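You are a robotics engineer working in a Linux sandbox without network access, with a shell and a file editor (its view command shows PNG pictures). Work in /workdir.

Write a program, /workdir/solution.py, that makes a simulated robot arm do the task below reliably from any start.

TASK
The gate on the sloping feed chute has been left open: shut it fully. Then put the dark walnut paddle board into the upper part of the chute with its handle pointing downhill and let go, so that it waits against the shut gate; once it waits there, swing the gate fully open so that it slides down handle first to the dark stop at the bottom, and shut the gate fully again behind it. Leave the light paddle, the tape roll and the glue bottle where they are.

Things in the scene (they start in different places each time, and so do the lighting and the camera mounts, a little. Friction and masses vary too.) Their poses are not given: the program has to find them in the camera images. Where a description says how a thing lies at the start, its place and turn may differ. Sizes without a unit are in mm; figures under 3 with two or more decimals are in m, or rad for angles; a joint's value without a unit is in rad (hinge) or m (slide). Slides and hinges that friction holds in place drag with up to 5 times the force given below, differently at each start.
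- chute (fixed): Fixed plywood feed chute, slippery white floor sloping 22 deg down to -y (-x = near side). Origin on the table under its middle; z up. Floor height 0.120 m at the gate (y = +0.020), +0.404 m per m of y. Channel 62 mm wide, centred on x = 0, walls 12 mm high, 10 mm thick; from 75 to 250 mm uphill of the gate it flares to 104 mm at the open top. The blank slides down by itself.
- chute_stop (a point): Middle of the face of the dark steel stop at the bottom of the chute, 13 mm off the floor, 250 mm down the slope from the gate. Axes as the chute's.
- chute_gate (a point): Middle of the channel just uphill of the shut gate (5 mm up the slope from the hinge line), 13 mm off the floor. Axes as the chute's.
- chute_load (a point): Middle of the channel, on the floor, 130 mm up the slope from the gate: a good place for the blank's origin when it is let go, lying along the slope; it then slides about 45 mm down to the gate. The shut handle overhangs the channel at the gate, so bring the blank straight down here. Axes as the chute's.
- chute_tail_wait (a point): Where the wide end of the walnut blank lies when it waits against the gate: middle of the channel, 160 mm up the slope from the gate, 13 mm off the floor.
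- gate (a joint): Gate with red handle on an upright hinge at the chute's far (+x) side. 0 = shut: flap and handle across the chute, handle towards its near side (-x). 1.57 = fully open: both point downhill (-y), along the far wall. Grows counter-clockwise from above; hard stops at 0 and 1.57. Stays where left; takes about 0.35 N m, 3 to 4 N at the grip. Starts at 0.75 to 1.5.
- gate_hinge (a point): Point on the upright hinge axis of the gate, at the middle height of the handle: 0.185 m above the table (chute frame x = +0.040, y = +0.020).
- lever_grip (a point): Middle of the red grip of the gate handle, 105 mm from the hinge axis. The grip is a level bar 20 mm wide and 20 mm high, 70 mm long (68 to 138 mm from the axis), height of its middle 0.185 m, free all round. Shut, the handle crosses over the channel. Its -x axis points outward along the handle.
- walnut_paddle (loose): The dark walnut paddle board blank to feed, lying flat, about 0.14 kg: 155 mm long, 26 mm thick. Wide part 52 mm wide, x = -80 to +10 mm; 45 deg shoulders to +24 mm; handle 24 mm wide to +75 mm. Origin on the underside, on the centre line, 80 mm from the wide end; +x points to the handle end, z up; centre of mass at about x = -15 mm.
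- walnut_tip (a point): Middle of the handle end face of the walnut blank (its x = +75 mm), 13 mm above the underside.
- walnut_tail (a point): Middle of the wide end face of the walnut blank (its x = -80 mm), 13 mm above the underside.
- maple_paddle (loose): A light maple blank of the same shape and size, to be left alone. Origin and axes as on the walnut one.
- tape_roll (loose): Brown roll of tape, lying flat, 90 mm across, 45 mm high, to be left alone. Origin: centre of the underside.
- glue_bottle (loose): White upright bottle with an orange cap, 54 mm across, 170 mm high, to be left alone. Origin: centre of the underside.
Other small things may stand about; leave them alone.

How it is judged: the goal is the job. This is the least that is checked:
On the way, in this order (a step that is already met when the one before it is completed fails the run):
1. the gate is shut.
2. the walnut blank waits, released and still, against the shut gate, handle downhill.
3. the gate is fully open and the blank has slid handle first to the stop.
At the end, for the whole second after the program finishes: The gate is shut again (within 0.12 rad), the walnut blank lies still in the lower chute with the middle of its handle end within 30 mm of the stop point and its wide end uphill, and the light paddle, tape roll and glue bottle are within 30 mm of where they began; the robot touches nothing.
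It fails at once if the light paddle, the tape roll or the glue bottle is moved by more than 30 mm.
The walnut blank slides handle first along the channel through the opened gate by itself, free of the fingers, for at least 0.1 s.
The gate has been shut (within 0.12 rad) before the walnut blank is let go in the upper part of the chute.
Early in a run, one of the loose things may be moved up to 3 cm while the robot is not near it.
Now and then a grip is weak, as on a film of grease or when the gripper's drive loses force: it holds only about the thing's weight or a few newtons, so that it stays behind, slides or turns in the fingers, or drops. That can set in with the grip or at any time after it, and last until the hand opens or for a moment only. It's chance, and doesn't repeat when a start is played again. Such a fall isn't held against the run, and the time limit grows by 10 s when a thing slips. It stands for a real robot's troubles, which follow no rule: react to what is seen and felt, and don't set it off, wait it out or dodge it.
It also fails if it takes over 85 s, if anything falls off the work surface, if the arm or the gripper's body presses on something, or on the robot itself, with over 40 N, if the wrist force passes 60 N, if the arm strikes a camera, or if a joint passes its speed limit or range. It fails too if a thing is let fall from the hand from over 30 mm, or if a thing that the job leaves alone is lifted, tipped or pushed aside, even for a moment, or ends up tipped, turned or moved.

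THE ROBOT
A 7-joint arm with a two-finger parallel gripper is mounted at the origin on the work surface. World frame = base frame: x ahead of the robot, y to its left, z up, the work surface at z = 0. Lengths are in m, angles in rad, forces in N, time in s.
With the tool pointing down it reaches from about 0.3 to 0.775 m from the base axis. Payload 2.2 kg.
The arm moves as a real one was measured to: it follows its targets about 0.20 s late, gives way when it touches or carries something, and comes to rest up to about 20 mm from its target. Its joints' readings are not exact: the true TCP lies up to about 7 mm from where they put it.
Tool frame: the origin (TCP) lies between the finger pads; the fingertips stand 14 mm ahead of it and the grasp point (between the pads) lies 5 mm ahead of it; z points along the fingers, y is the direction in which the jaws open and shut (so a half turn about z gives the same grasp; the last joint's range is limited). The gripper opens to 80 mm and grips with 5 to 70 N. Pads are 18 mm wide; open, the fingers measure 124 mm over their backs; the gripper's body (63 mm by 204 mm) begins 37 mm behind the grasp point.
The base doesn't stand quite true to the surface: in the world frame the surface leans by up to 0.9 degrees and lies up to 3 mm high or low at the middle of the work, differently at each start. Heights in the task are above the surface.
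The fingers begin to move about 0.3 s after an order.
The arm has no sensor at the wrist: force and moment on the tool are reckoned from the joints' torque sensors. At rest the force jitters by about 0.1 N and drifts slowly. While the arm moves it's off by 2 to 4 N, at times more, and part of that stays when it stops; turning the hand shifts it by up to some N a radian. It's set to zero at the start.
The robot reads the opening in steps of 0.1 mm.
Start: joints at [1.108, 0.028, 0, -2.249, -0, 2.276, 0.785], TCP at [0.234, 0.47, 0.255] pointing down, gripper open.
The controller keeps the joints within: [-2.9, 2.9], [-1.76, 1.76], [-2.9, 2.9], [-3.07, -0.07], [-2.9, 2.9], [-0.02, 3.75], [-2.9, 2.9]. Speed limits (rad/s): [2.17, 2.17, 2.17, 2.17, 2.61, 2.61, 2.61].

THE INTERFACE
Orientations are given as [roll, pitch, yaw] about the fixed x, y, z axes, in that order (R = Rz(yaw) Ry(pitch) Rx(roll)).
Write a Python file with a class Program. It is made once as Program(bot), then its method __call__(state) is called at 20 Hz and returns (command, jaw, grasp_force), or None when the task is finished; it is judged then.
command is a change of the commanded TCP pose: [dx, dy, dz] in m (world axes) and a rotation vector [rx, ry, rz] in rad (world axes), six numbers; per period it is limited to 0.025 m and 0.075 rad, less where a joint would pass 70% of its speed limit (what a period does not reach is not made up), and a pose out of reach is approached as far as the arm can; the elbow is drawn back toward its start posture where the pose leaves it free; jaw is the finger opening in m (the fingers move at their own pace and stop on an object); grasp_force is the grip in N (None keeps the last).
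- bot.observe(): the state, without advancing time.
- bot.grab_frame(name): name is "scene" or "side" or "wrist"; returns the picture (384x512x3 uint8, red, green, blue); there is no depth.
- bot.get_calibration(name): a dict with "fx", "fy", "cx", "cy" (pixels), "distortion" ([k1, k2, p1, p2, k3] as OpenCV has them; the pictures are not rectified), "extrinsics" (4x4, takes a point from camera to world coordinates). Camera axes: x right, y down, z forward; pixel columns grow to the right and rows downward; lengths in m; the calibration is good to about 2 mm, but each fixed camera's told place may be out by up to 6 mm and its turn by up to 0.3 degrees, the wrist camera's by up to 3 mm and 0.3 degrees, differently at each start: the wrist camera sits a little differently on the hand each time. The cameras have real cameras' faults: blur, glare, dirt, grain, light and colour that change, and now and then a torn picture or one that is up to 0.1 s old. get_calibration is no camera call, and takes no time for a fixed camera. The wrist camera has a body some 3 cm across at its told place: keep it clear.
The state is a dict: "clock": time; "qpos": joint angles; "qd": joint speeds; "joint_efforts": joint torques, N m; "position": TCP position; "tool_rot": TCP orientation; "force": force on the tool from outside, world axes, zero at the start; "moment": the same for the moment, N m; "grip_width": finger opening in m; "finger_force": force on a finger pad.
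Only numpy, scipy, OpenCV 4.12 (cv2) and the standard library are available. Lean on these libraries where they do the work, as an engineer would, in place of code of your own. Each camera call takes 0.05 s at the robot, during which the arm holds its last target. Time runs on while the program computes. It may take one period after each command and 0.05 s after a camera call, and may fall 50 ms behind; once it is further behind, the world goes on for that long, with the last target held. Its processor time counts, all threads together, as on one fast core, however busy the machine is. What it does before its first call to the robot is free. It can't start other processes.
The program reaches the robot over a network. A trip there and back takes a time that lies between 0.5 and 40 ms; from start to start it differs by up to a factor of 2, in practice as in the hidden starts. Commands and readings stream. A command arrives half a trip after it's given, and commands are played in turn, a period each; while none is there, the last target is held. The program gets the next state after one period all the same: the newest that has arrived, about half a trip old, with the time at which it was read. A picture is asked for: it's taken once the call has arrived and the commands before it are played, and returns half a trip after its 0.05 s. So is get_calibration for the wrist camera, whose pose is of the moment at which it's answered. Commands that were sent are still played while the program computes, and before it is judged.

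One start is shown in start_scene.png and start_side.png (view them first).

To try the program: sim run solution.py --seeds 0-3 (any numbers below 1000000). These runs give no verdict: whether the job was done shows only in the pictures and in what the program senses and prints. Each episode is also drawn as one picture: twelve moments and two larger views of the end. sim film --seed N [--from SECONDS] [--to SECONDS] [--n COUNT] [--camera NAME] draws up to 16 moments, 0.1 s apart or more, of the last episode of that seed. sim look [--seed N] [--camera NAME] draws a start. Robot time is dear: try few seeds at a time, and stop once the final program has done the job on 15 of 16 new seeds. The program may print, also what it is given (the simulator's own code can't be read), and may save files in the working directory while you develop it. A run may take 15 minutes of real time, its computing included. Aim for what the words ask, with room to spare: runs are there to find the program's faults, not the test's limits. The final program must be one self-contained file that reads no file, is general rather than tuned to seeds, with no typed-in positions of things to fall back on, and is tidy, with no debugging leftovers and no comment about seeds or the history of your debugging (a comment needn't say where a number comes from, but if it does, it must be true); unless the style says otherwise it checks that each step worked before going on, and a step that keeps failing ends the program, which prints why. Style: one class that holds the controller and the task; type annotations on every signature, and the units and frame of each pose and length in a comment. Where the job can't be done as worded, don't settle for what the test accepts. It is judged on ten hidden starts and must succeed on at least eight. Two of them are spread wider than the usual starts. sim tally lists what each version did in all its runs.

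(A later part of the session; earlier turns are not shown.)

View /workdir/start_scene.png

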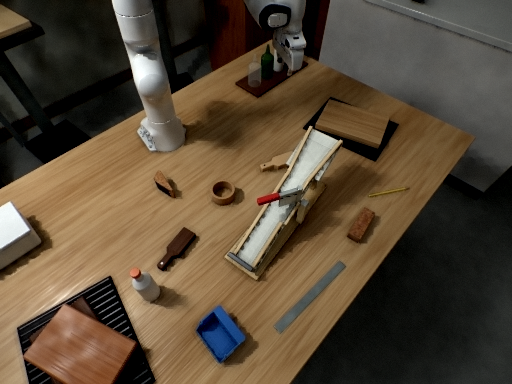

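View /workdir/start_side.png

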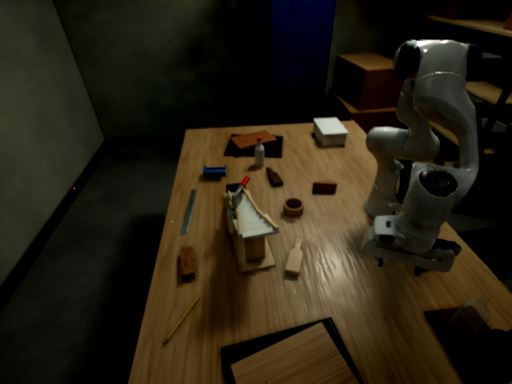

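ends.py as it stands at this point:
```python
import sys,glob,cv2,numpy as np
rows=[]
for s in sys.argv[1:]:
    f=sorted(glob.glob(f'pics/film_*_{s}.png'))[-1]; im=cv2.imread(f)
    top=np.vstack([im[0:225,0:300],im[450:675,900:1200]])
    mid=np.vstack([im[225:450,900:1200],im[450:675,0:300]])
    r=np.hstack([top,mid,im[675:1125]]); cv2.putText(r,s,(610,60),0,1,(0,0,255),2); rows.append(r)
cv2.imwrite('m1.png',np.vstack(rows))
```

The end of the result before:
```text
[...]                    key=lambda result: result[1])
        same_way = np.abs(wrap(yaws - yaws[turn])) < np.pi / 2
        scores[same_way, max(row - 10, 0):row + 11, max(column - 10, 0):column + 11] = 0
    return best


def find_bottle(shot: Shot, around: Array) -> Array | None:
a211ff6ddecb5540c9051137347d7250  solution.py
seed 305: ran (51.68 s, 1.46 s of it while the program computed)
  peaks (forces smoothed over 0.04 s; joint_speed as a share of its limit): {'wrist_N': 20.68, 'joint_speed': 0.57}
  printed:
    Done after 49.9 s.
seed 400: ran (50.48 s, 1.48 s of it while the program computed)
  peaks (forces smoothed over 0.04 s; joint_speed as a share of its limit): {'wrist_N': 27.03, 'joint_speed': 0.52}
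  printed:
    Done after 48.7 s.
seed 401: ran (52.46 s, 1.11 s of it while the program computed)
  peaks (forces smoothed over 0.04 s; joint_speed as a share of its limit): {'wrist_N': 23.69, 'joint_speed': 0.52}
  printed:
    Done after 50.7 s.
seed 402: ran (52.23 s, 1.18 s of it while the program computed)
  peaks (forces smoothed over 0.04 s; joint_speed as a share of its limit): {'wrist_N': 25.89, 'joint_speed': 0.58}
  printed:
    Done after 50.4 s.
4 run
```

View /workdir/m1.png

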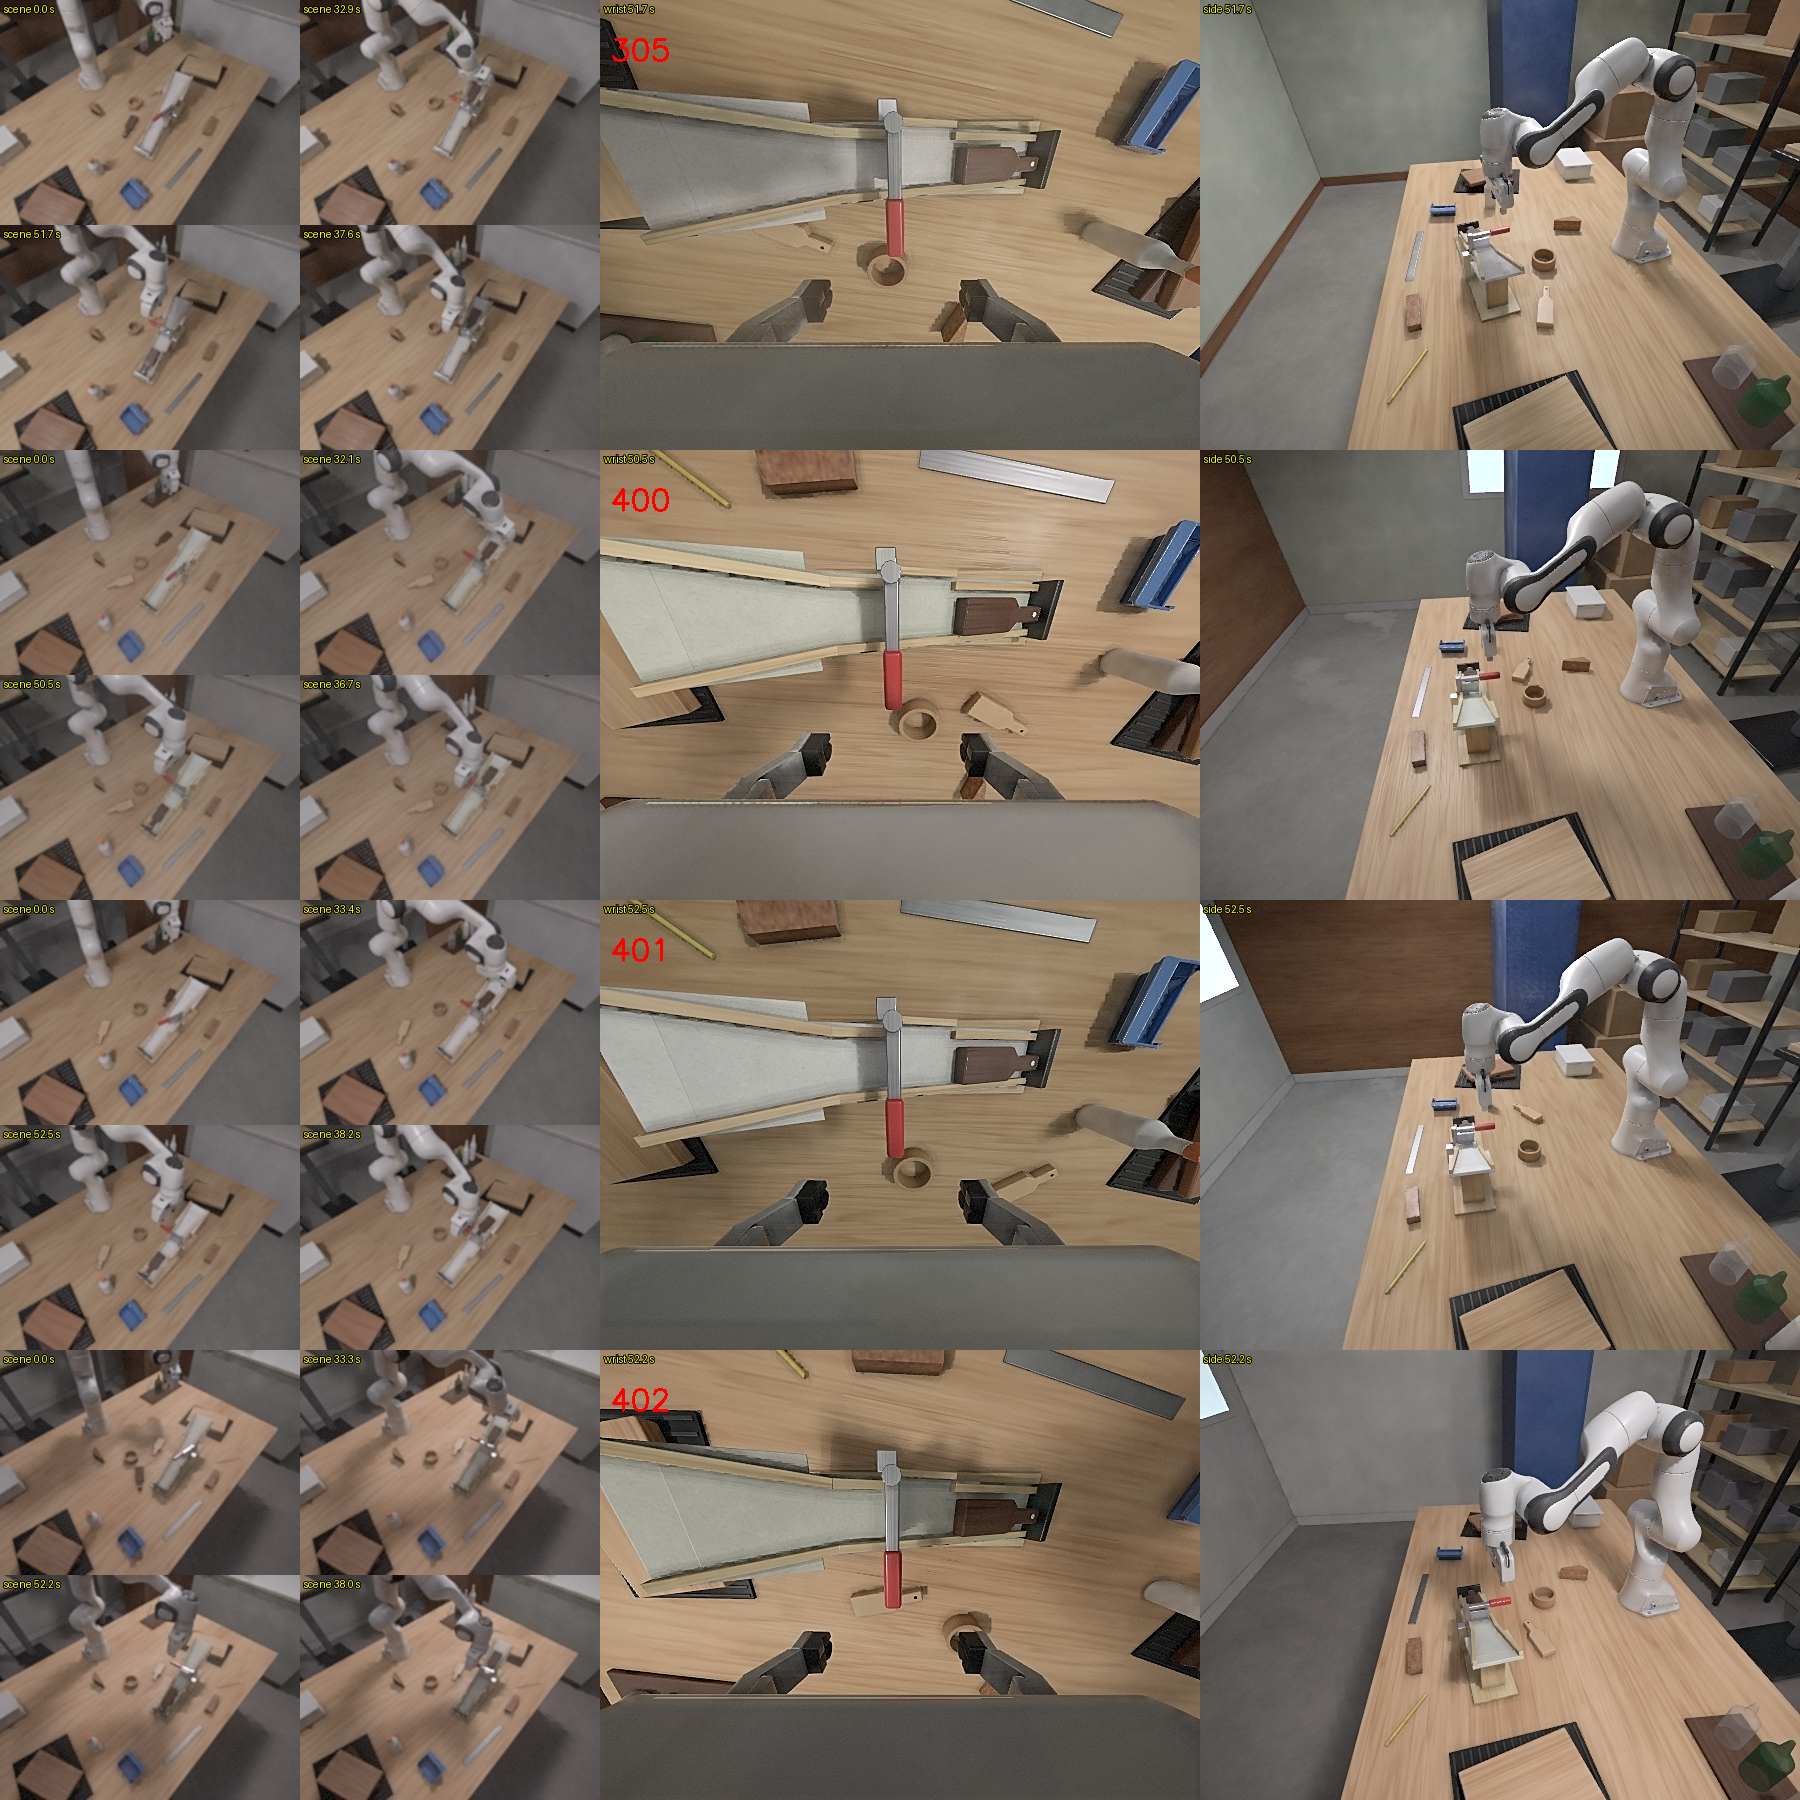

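```bash
cd /workdir && sim run solution.py --seeds 403-406 | grep -v drawn && python3 ends.py 403 404 405 406
```

View /workdir/m1.png

```text
seed 403: ran (52.43 s, 1.58 s of it while the program computed)
  peaks (forces smoothed over 0.04 s; joint_speed as a share of its limit): {'wrist_N': 26.66, 'joint_speed': 0.49}
  printed:
    Done after 50.7 s.
seed 404: ran (50.04 s, 2.02 s of it while the program computed)
  peaks (forces smoothed over 0.04 s; joint_speed as a share of its limit): {'wrist_N': 29.31, 'joint_speed': 0.55}
  printed:
    Done after 48.2 s.
seed 405: ran (54.15 s, 1.17 s of it while the program computed)
  peaks (forces smoothed over 0.04 s; joint_speed as a share of its limit): {'wrist_N': 28.87, 'joint_speed': 0.57}
  printed:
    Done after 52.4 s.
seed 406: ran (55.28 s, 2.17 s of it while the program computed)
  peaks (forces smoothed over 0.04 s; joint_speed as a share of its limit): {'wrist_N': 26.39, 'joint_speed': 0.53}
  printed:
    Done after 53.5 s.
4 run
```

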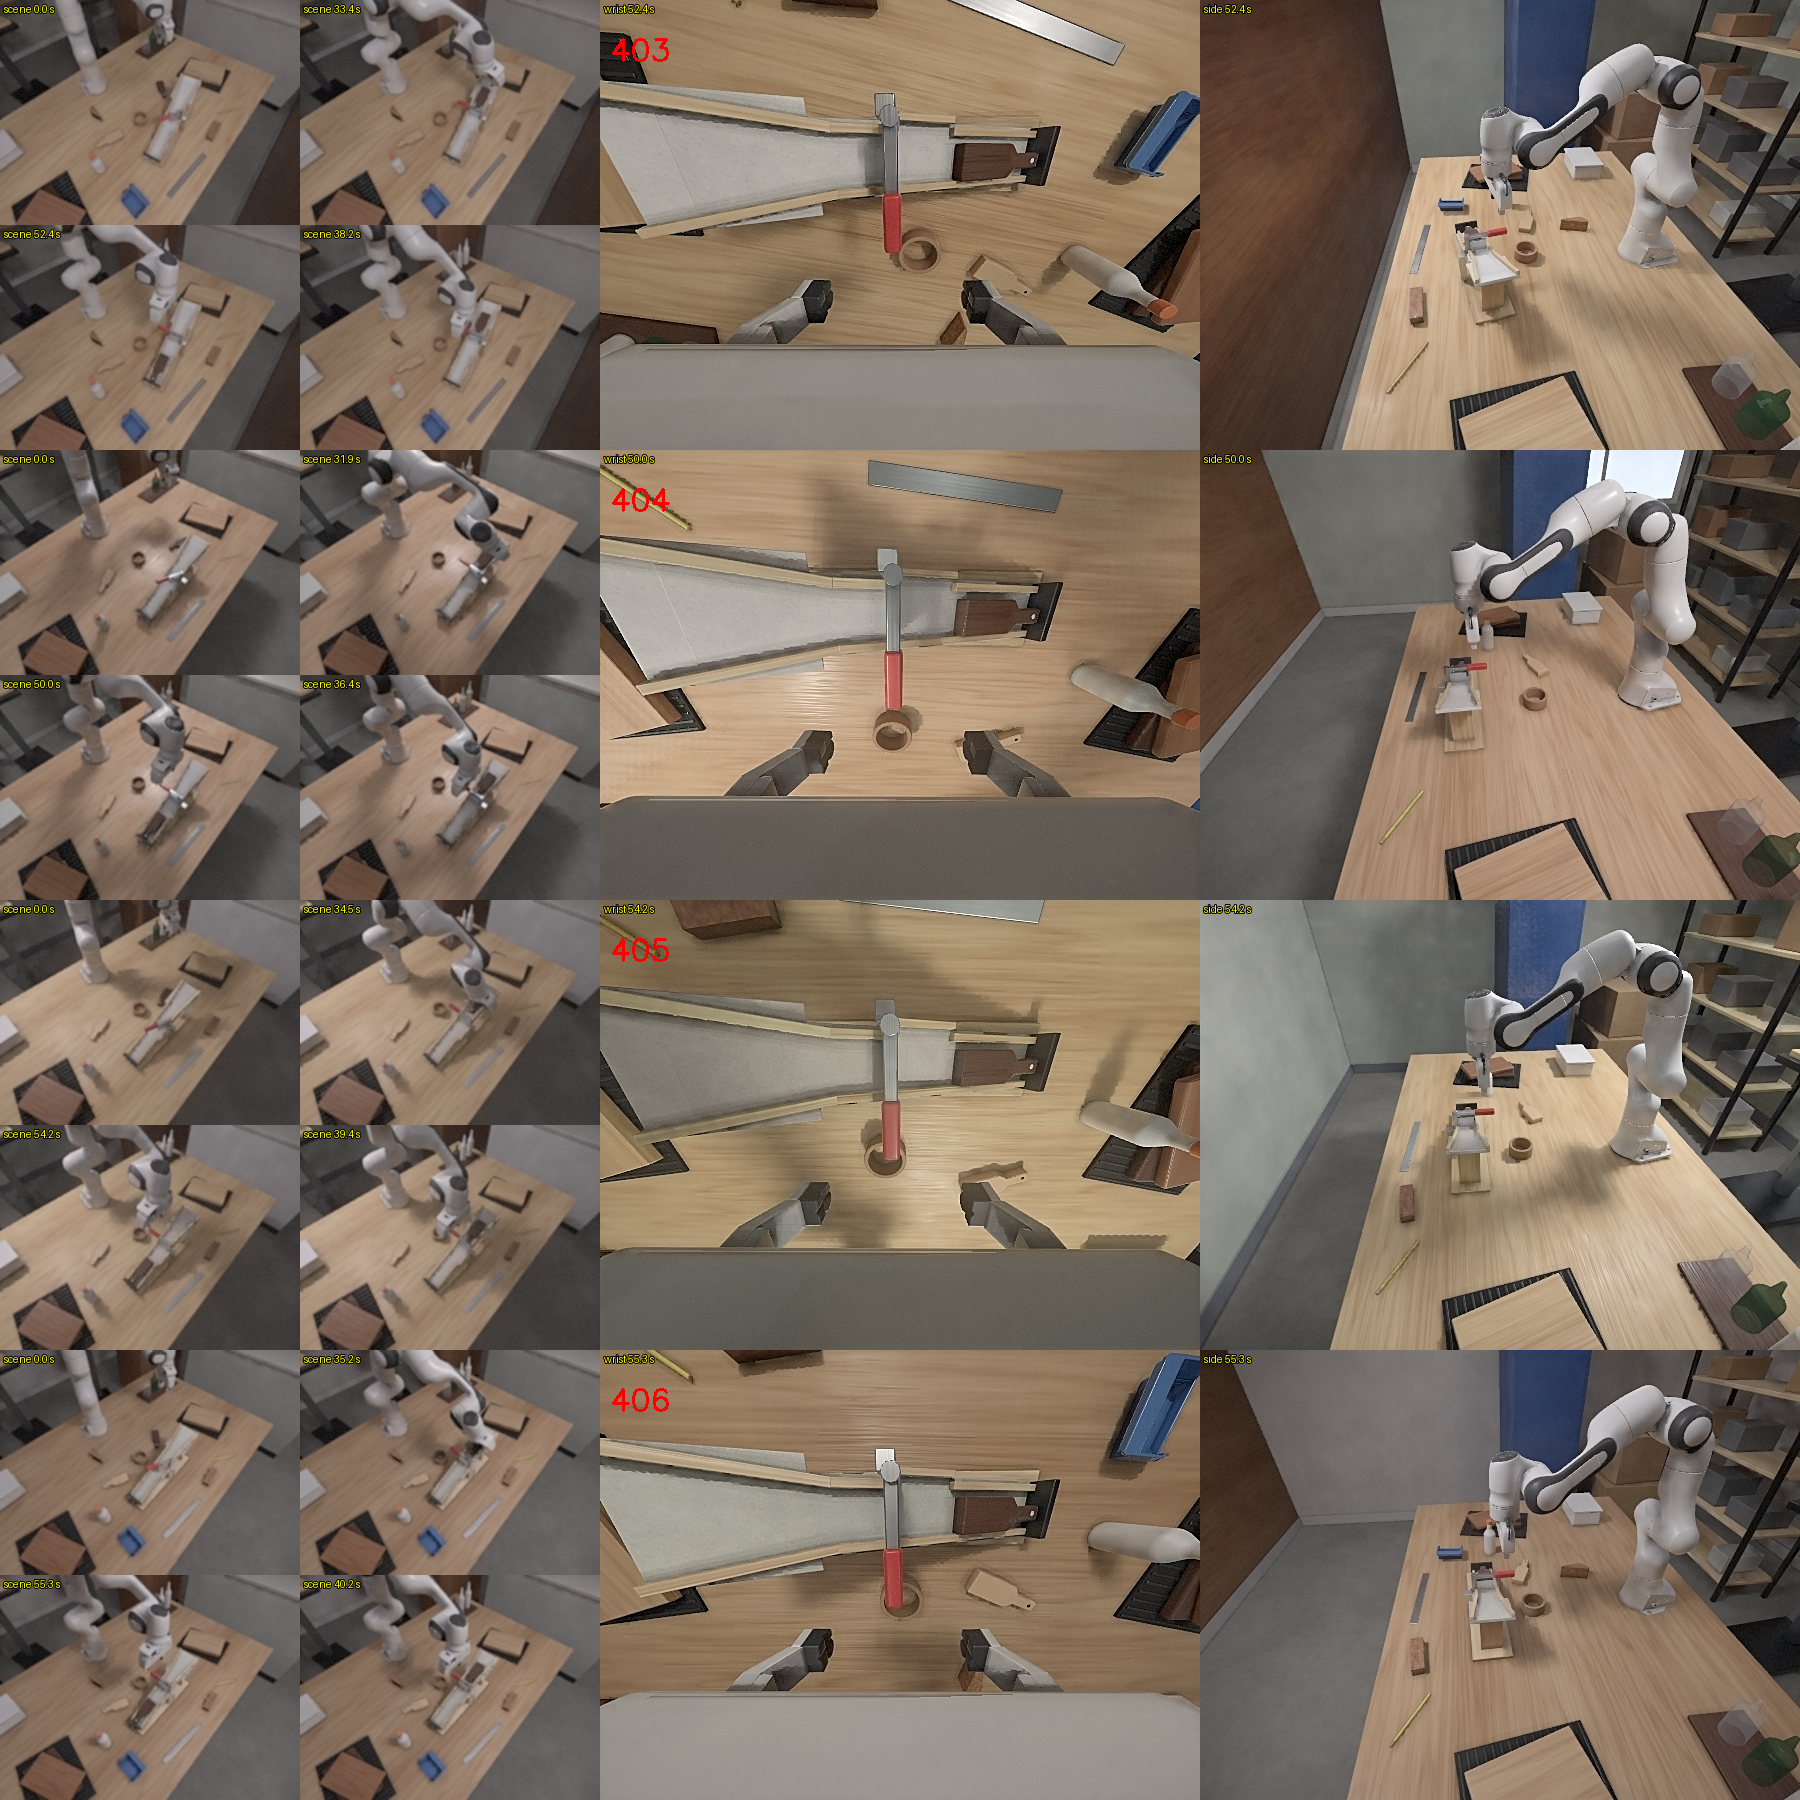

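```bash
cd /workdir && sim run solution.py --seeds 407-410 | grep -v drawn && python3 ends.py 407 408 409 410
```

View /workdir/m1.png

```text
seed 407: ran (54.91 s, 2.33 s of it while the program computed)
  peaks (forces smoothed over 0.04 s; joint_speed as a share of its limit): {'wrist_N': 25.42, 'joint_speed': 0.54}
  printed:
    Done after 53.1 s.
seed 408: ran (53.31 s, 1.43 s of it while the program computed)
  peaks (forces smoothed over 0.04 s; joint_speed as a share of its limit): {'wrist_N': 24.28, 'joint_speed': 0.63}
  printed:
    Done after 51.5 s.
seed 409: ran (50.77 s, 1.16 s of it while the program computed)
  peaks (forces smoothed over 0.04 s; joint_speed as a share of its limit): {'wrist_N': 24.05, 'joint_speed': 0.6}
  printed:
    Done after 49.0 s.
seed 410: ran (48.63 s, 1.19 s of it while the program computed)
  peaks (forces smoothed over 0.04 s; joint_speed as a share of its limit): {'wrist_N': 24.88, 'joint_speed': 0.57}
  printed:
    Done after 46.9 s.
4 run
```

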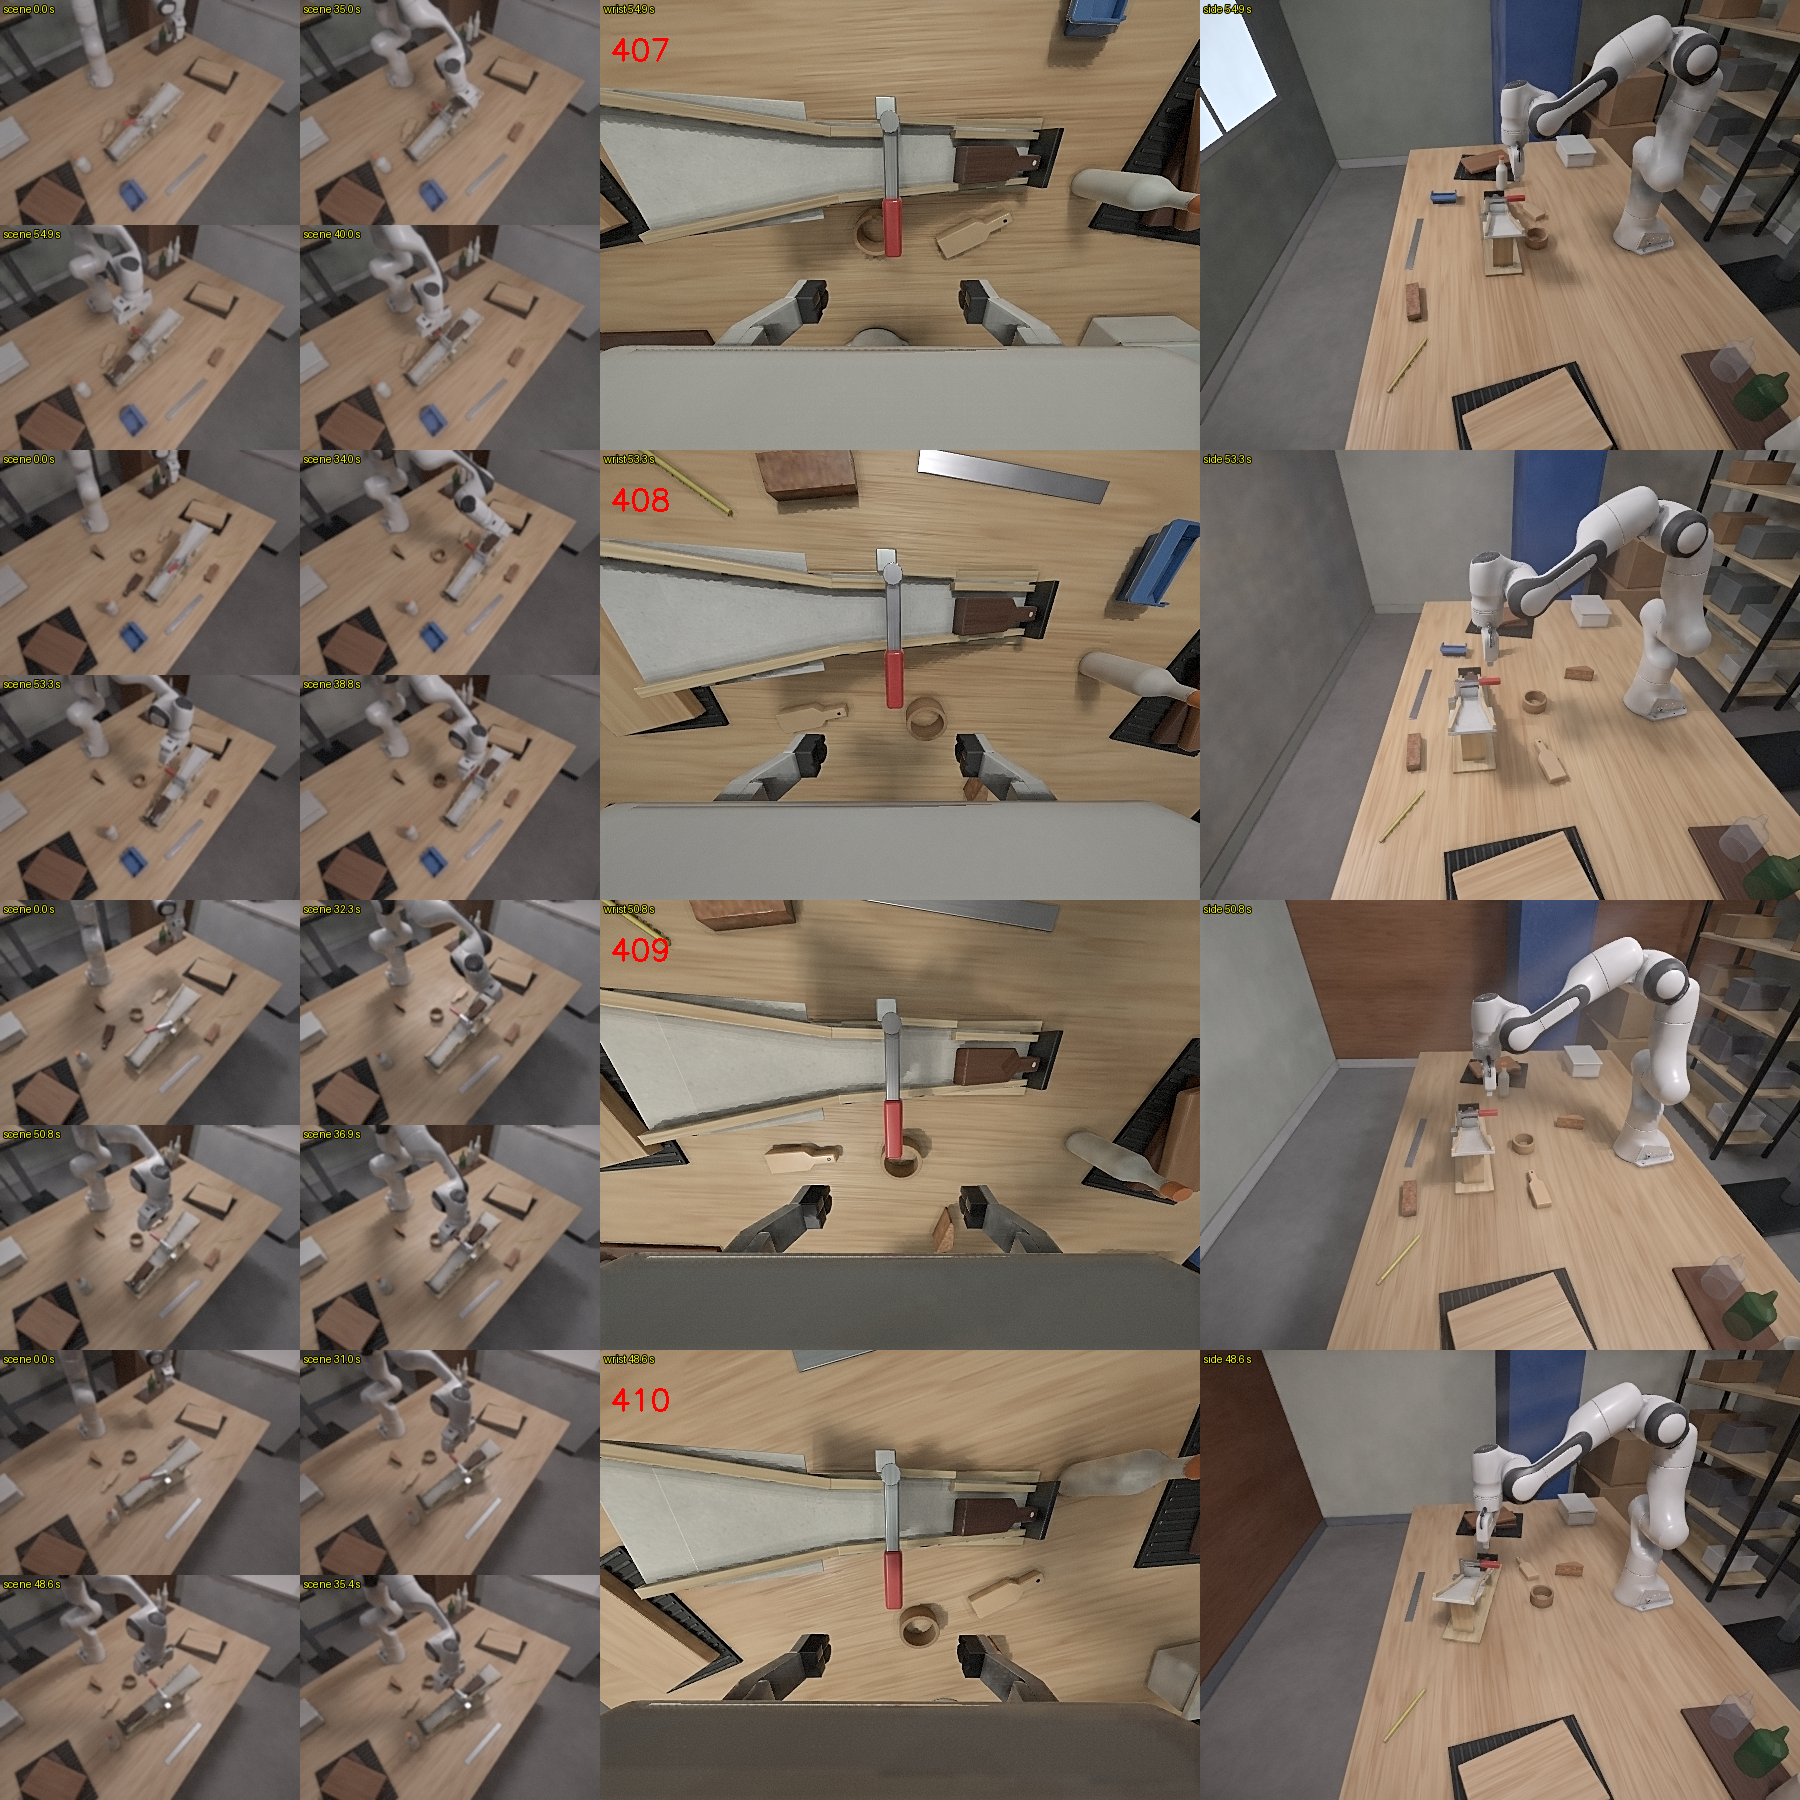

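```bash
cd /workdir && sim run solution.py --seeds 411-415 | grep -v drawn && python3 ends.py 411 412 413 414 415; sim tally; md5sum solution.py
```

View /workdir/m1.png

```text
seed 411: ran (49.45 s, 1.16 s of it while the program computed)
  peaks (forces smoothed over 0.04 s; joint_speed as a share of its limit): {'wrist_N': 25.53, 'joint_speed': 0.48}
  printed:
    Done after 47.7 s.
seed 412: ran (49.07 s, 1.52 s of it while the program computed)
  peaks (forces smoothed over 0.04 s; joint_speed as a share of its limit): {'wrist_N': 28.8, 'joint_speed': 0.58}
  printed:
    Done after 47.3 s.
seed 413: ran (47.43 s, 1.2 s of it while the program computed)
  peaks (forces smoothed over 0.04 s; joint_speed as a share of its limit): {'wrist_N': 25.19, 'joint_speed': 0.59}
  printed:
    Done after 45.7 s.
seed 414: ran (50.95 s, 1.55 s of it while the program computed)
  peaks (forces smoothed over 0.04 s; joint_speed as a share of its limit): {'wrist_N': 21.89, 'joint_speed': 0.55}
  printed:
    Done after 49.2 s.
seed 415: ran (49.37 s, 1.11 s of it while the program computed)
  peaks (forces smoothed over 0.04 s; joint_speed as a share of its limit): {'wrist_N': 27.73, 'joint_speed': 0.61}
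  printed:
    Done after 47.6 s.
5 run
version 1, explore.py: 1 runs, on seeds 0; peak wrist force 1 N, highest fall 0 mm, largest shift of a thing to be left alone 0 mm
version 2, explore.py: 6 runs, on seeds 1-6; peak wrist force 2 N, highest fall 0 mm, largest shift of a thing to be left alone 0 mm
version 3, dev.py: 1 runs, on seeds 1; peak wrist force 21 N, highest fall 4 mm, largest shift of a thing to be left alone 0 mm
version 4, dev.py: 4 runs, on seeds 0,2,103,109; peak wrist force 27 N, highest fall 5 mm, largest shift of a thing to be left alone 0 mm
version 5, drop.py: 4 runs, on seeds 3,5,101,163; peak wrist force 14 N, highest fall 230 mm, largest shift of a thing to be left alone 2 mm
version 6, drop.py: 4 runs, on seeds 5,124,127,164; peak wrist force 18 N, highest fall 193 mm, largest shift of a thing to be left alone 0 mm
version 7, dev.py: 8 runs, on seeds 200-207; peak wrist force 27 N, highest fall 5 mm, largest shift of a thing to be left alone 0 mm
version 8, dev.py: 1 runs, on seeds 206; peak wrist force 21 N, highest fall 4 mm, largest shift of a thing to be left alone 0 mm
version 9, drop.py: 3 runs, on seeds 5,124,127; peak wrist force 21 N, highest fall 225 mm, largest shift of a thing to be left alone 0 mm
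version 10, solution.py: 8 runs, on seeds 300-307; peak wrist force 26 N, highest fall 5 mm, largest shift of a thing to be left alone 0 mm
version 11, dev.py: 1 runs, on seeds 305; peak wrist force 13 N, highest fall 0 mm, largest shift of a thing to be left alone 0 mm
version 12, solution.py as it stands: 17 runs, on seeds 305,400-415; peak wrist force 29 N, highest fall 5 mm, largest shift of a thing to be left alone 2 mm
a211ff6ddecb5540c9051137347d7250  solution.py
```

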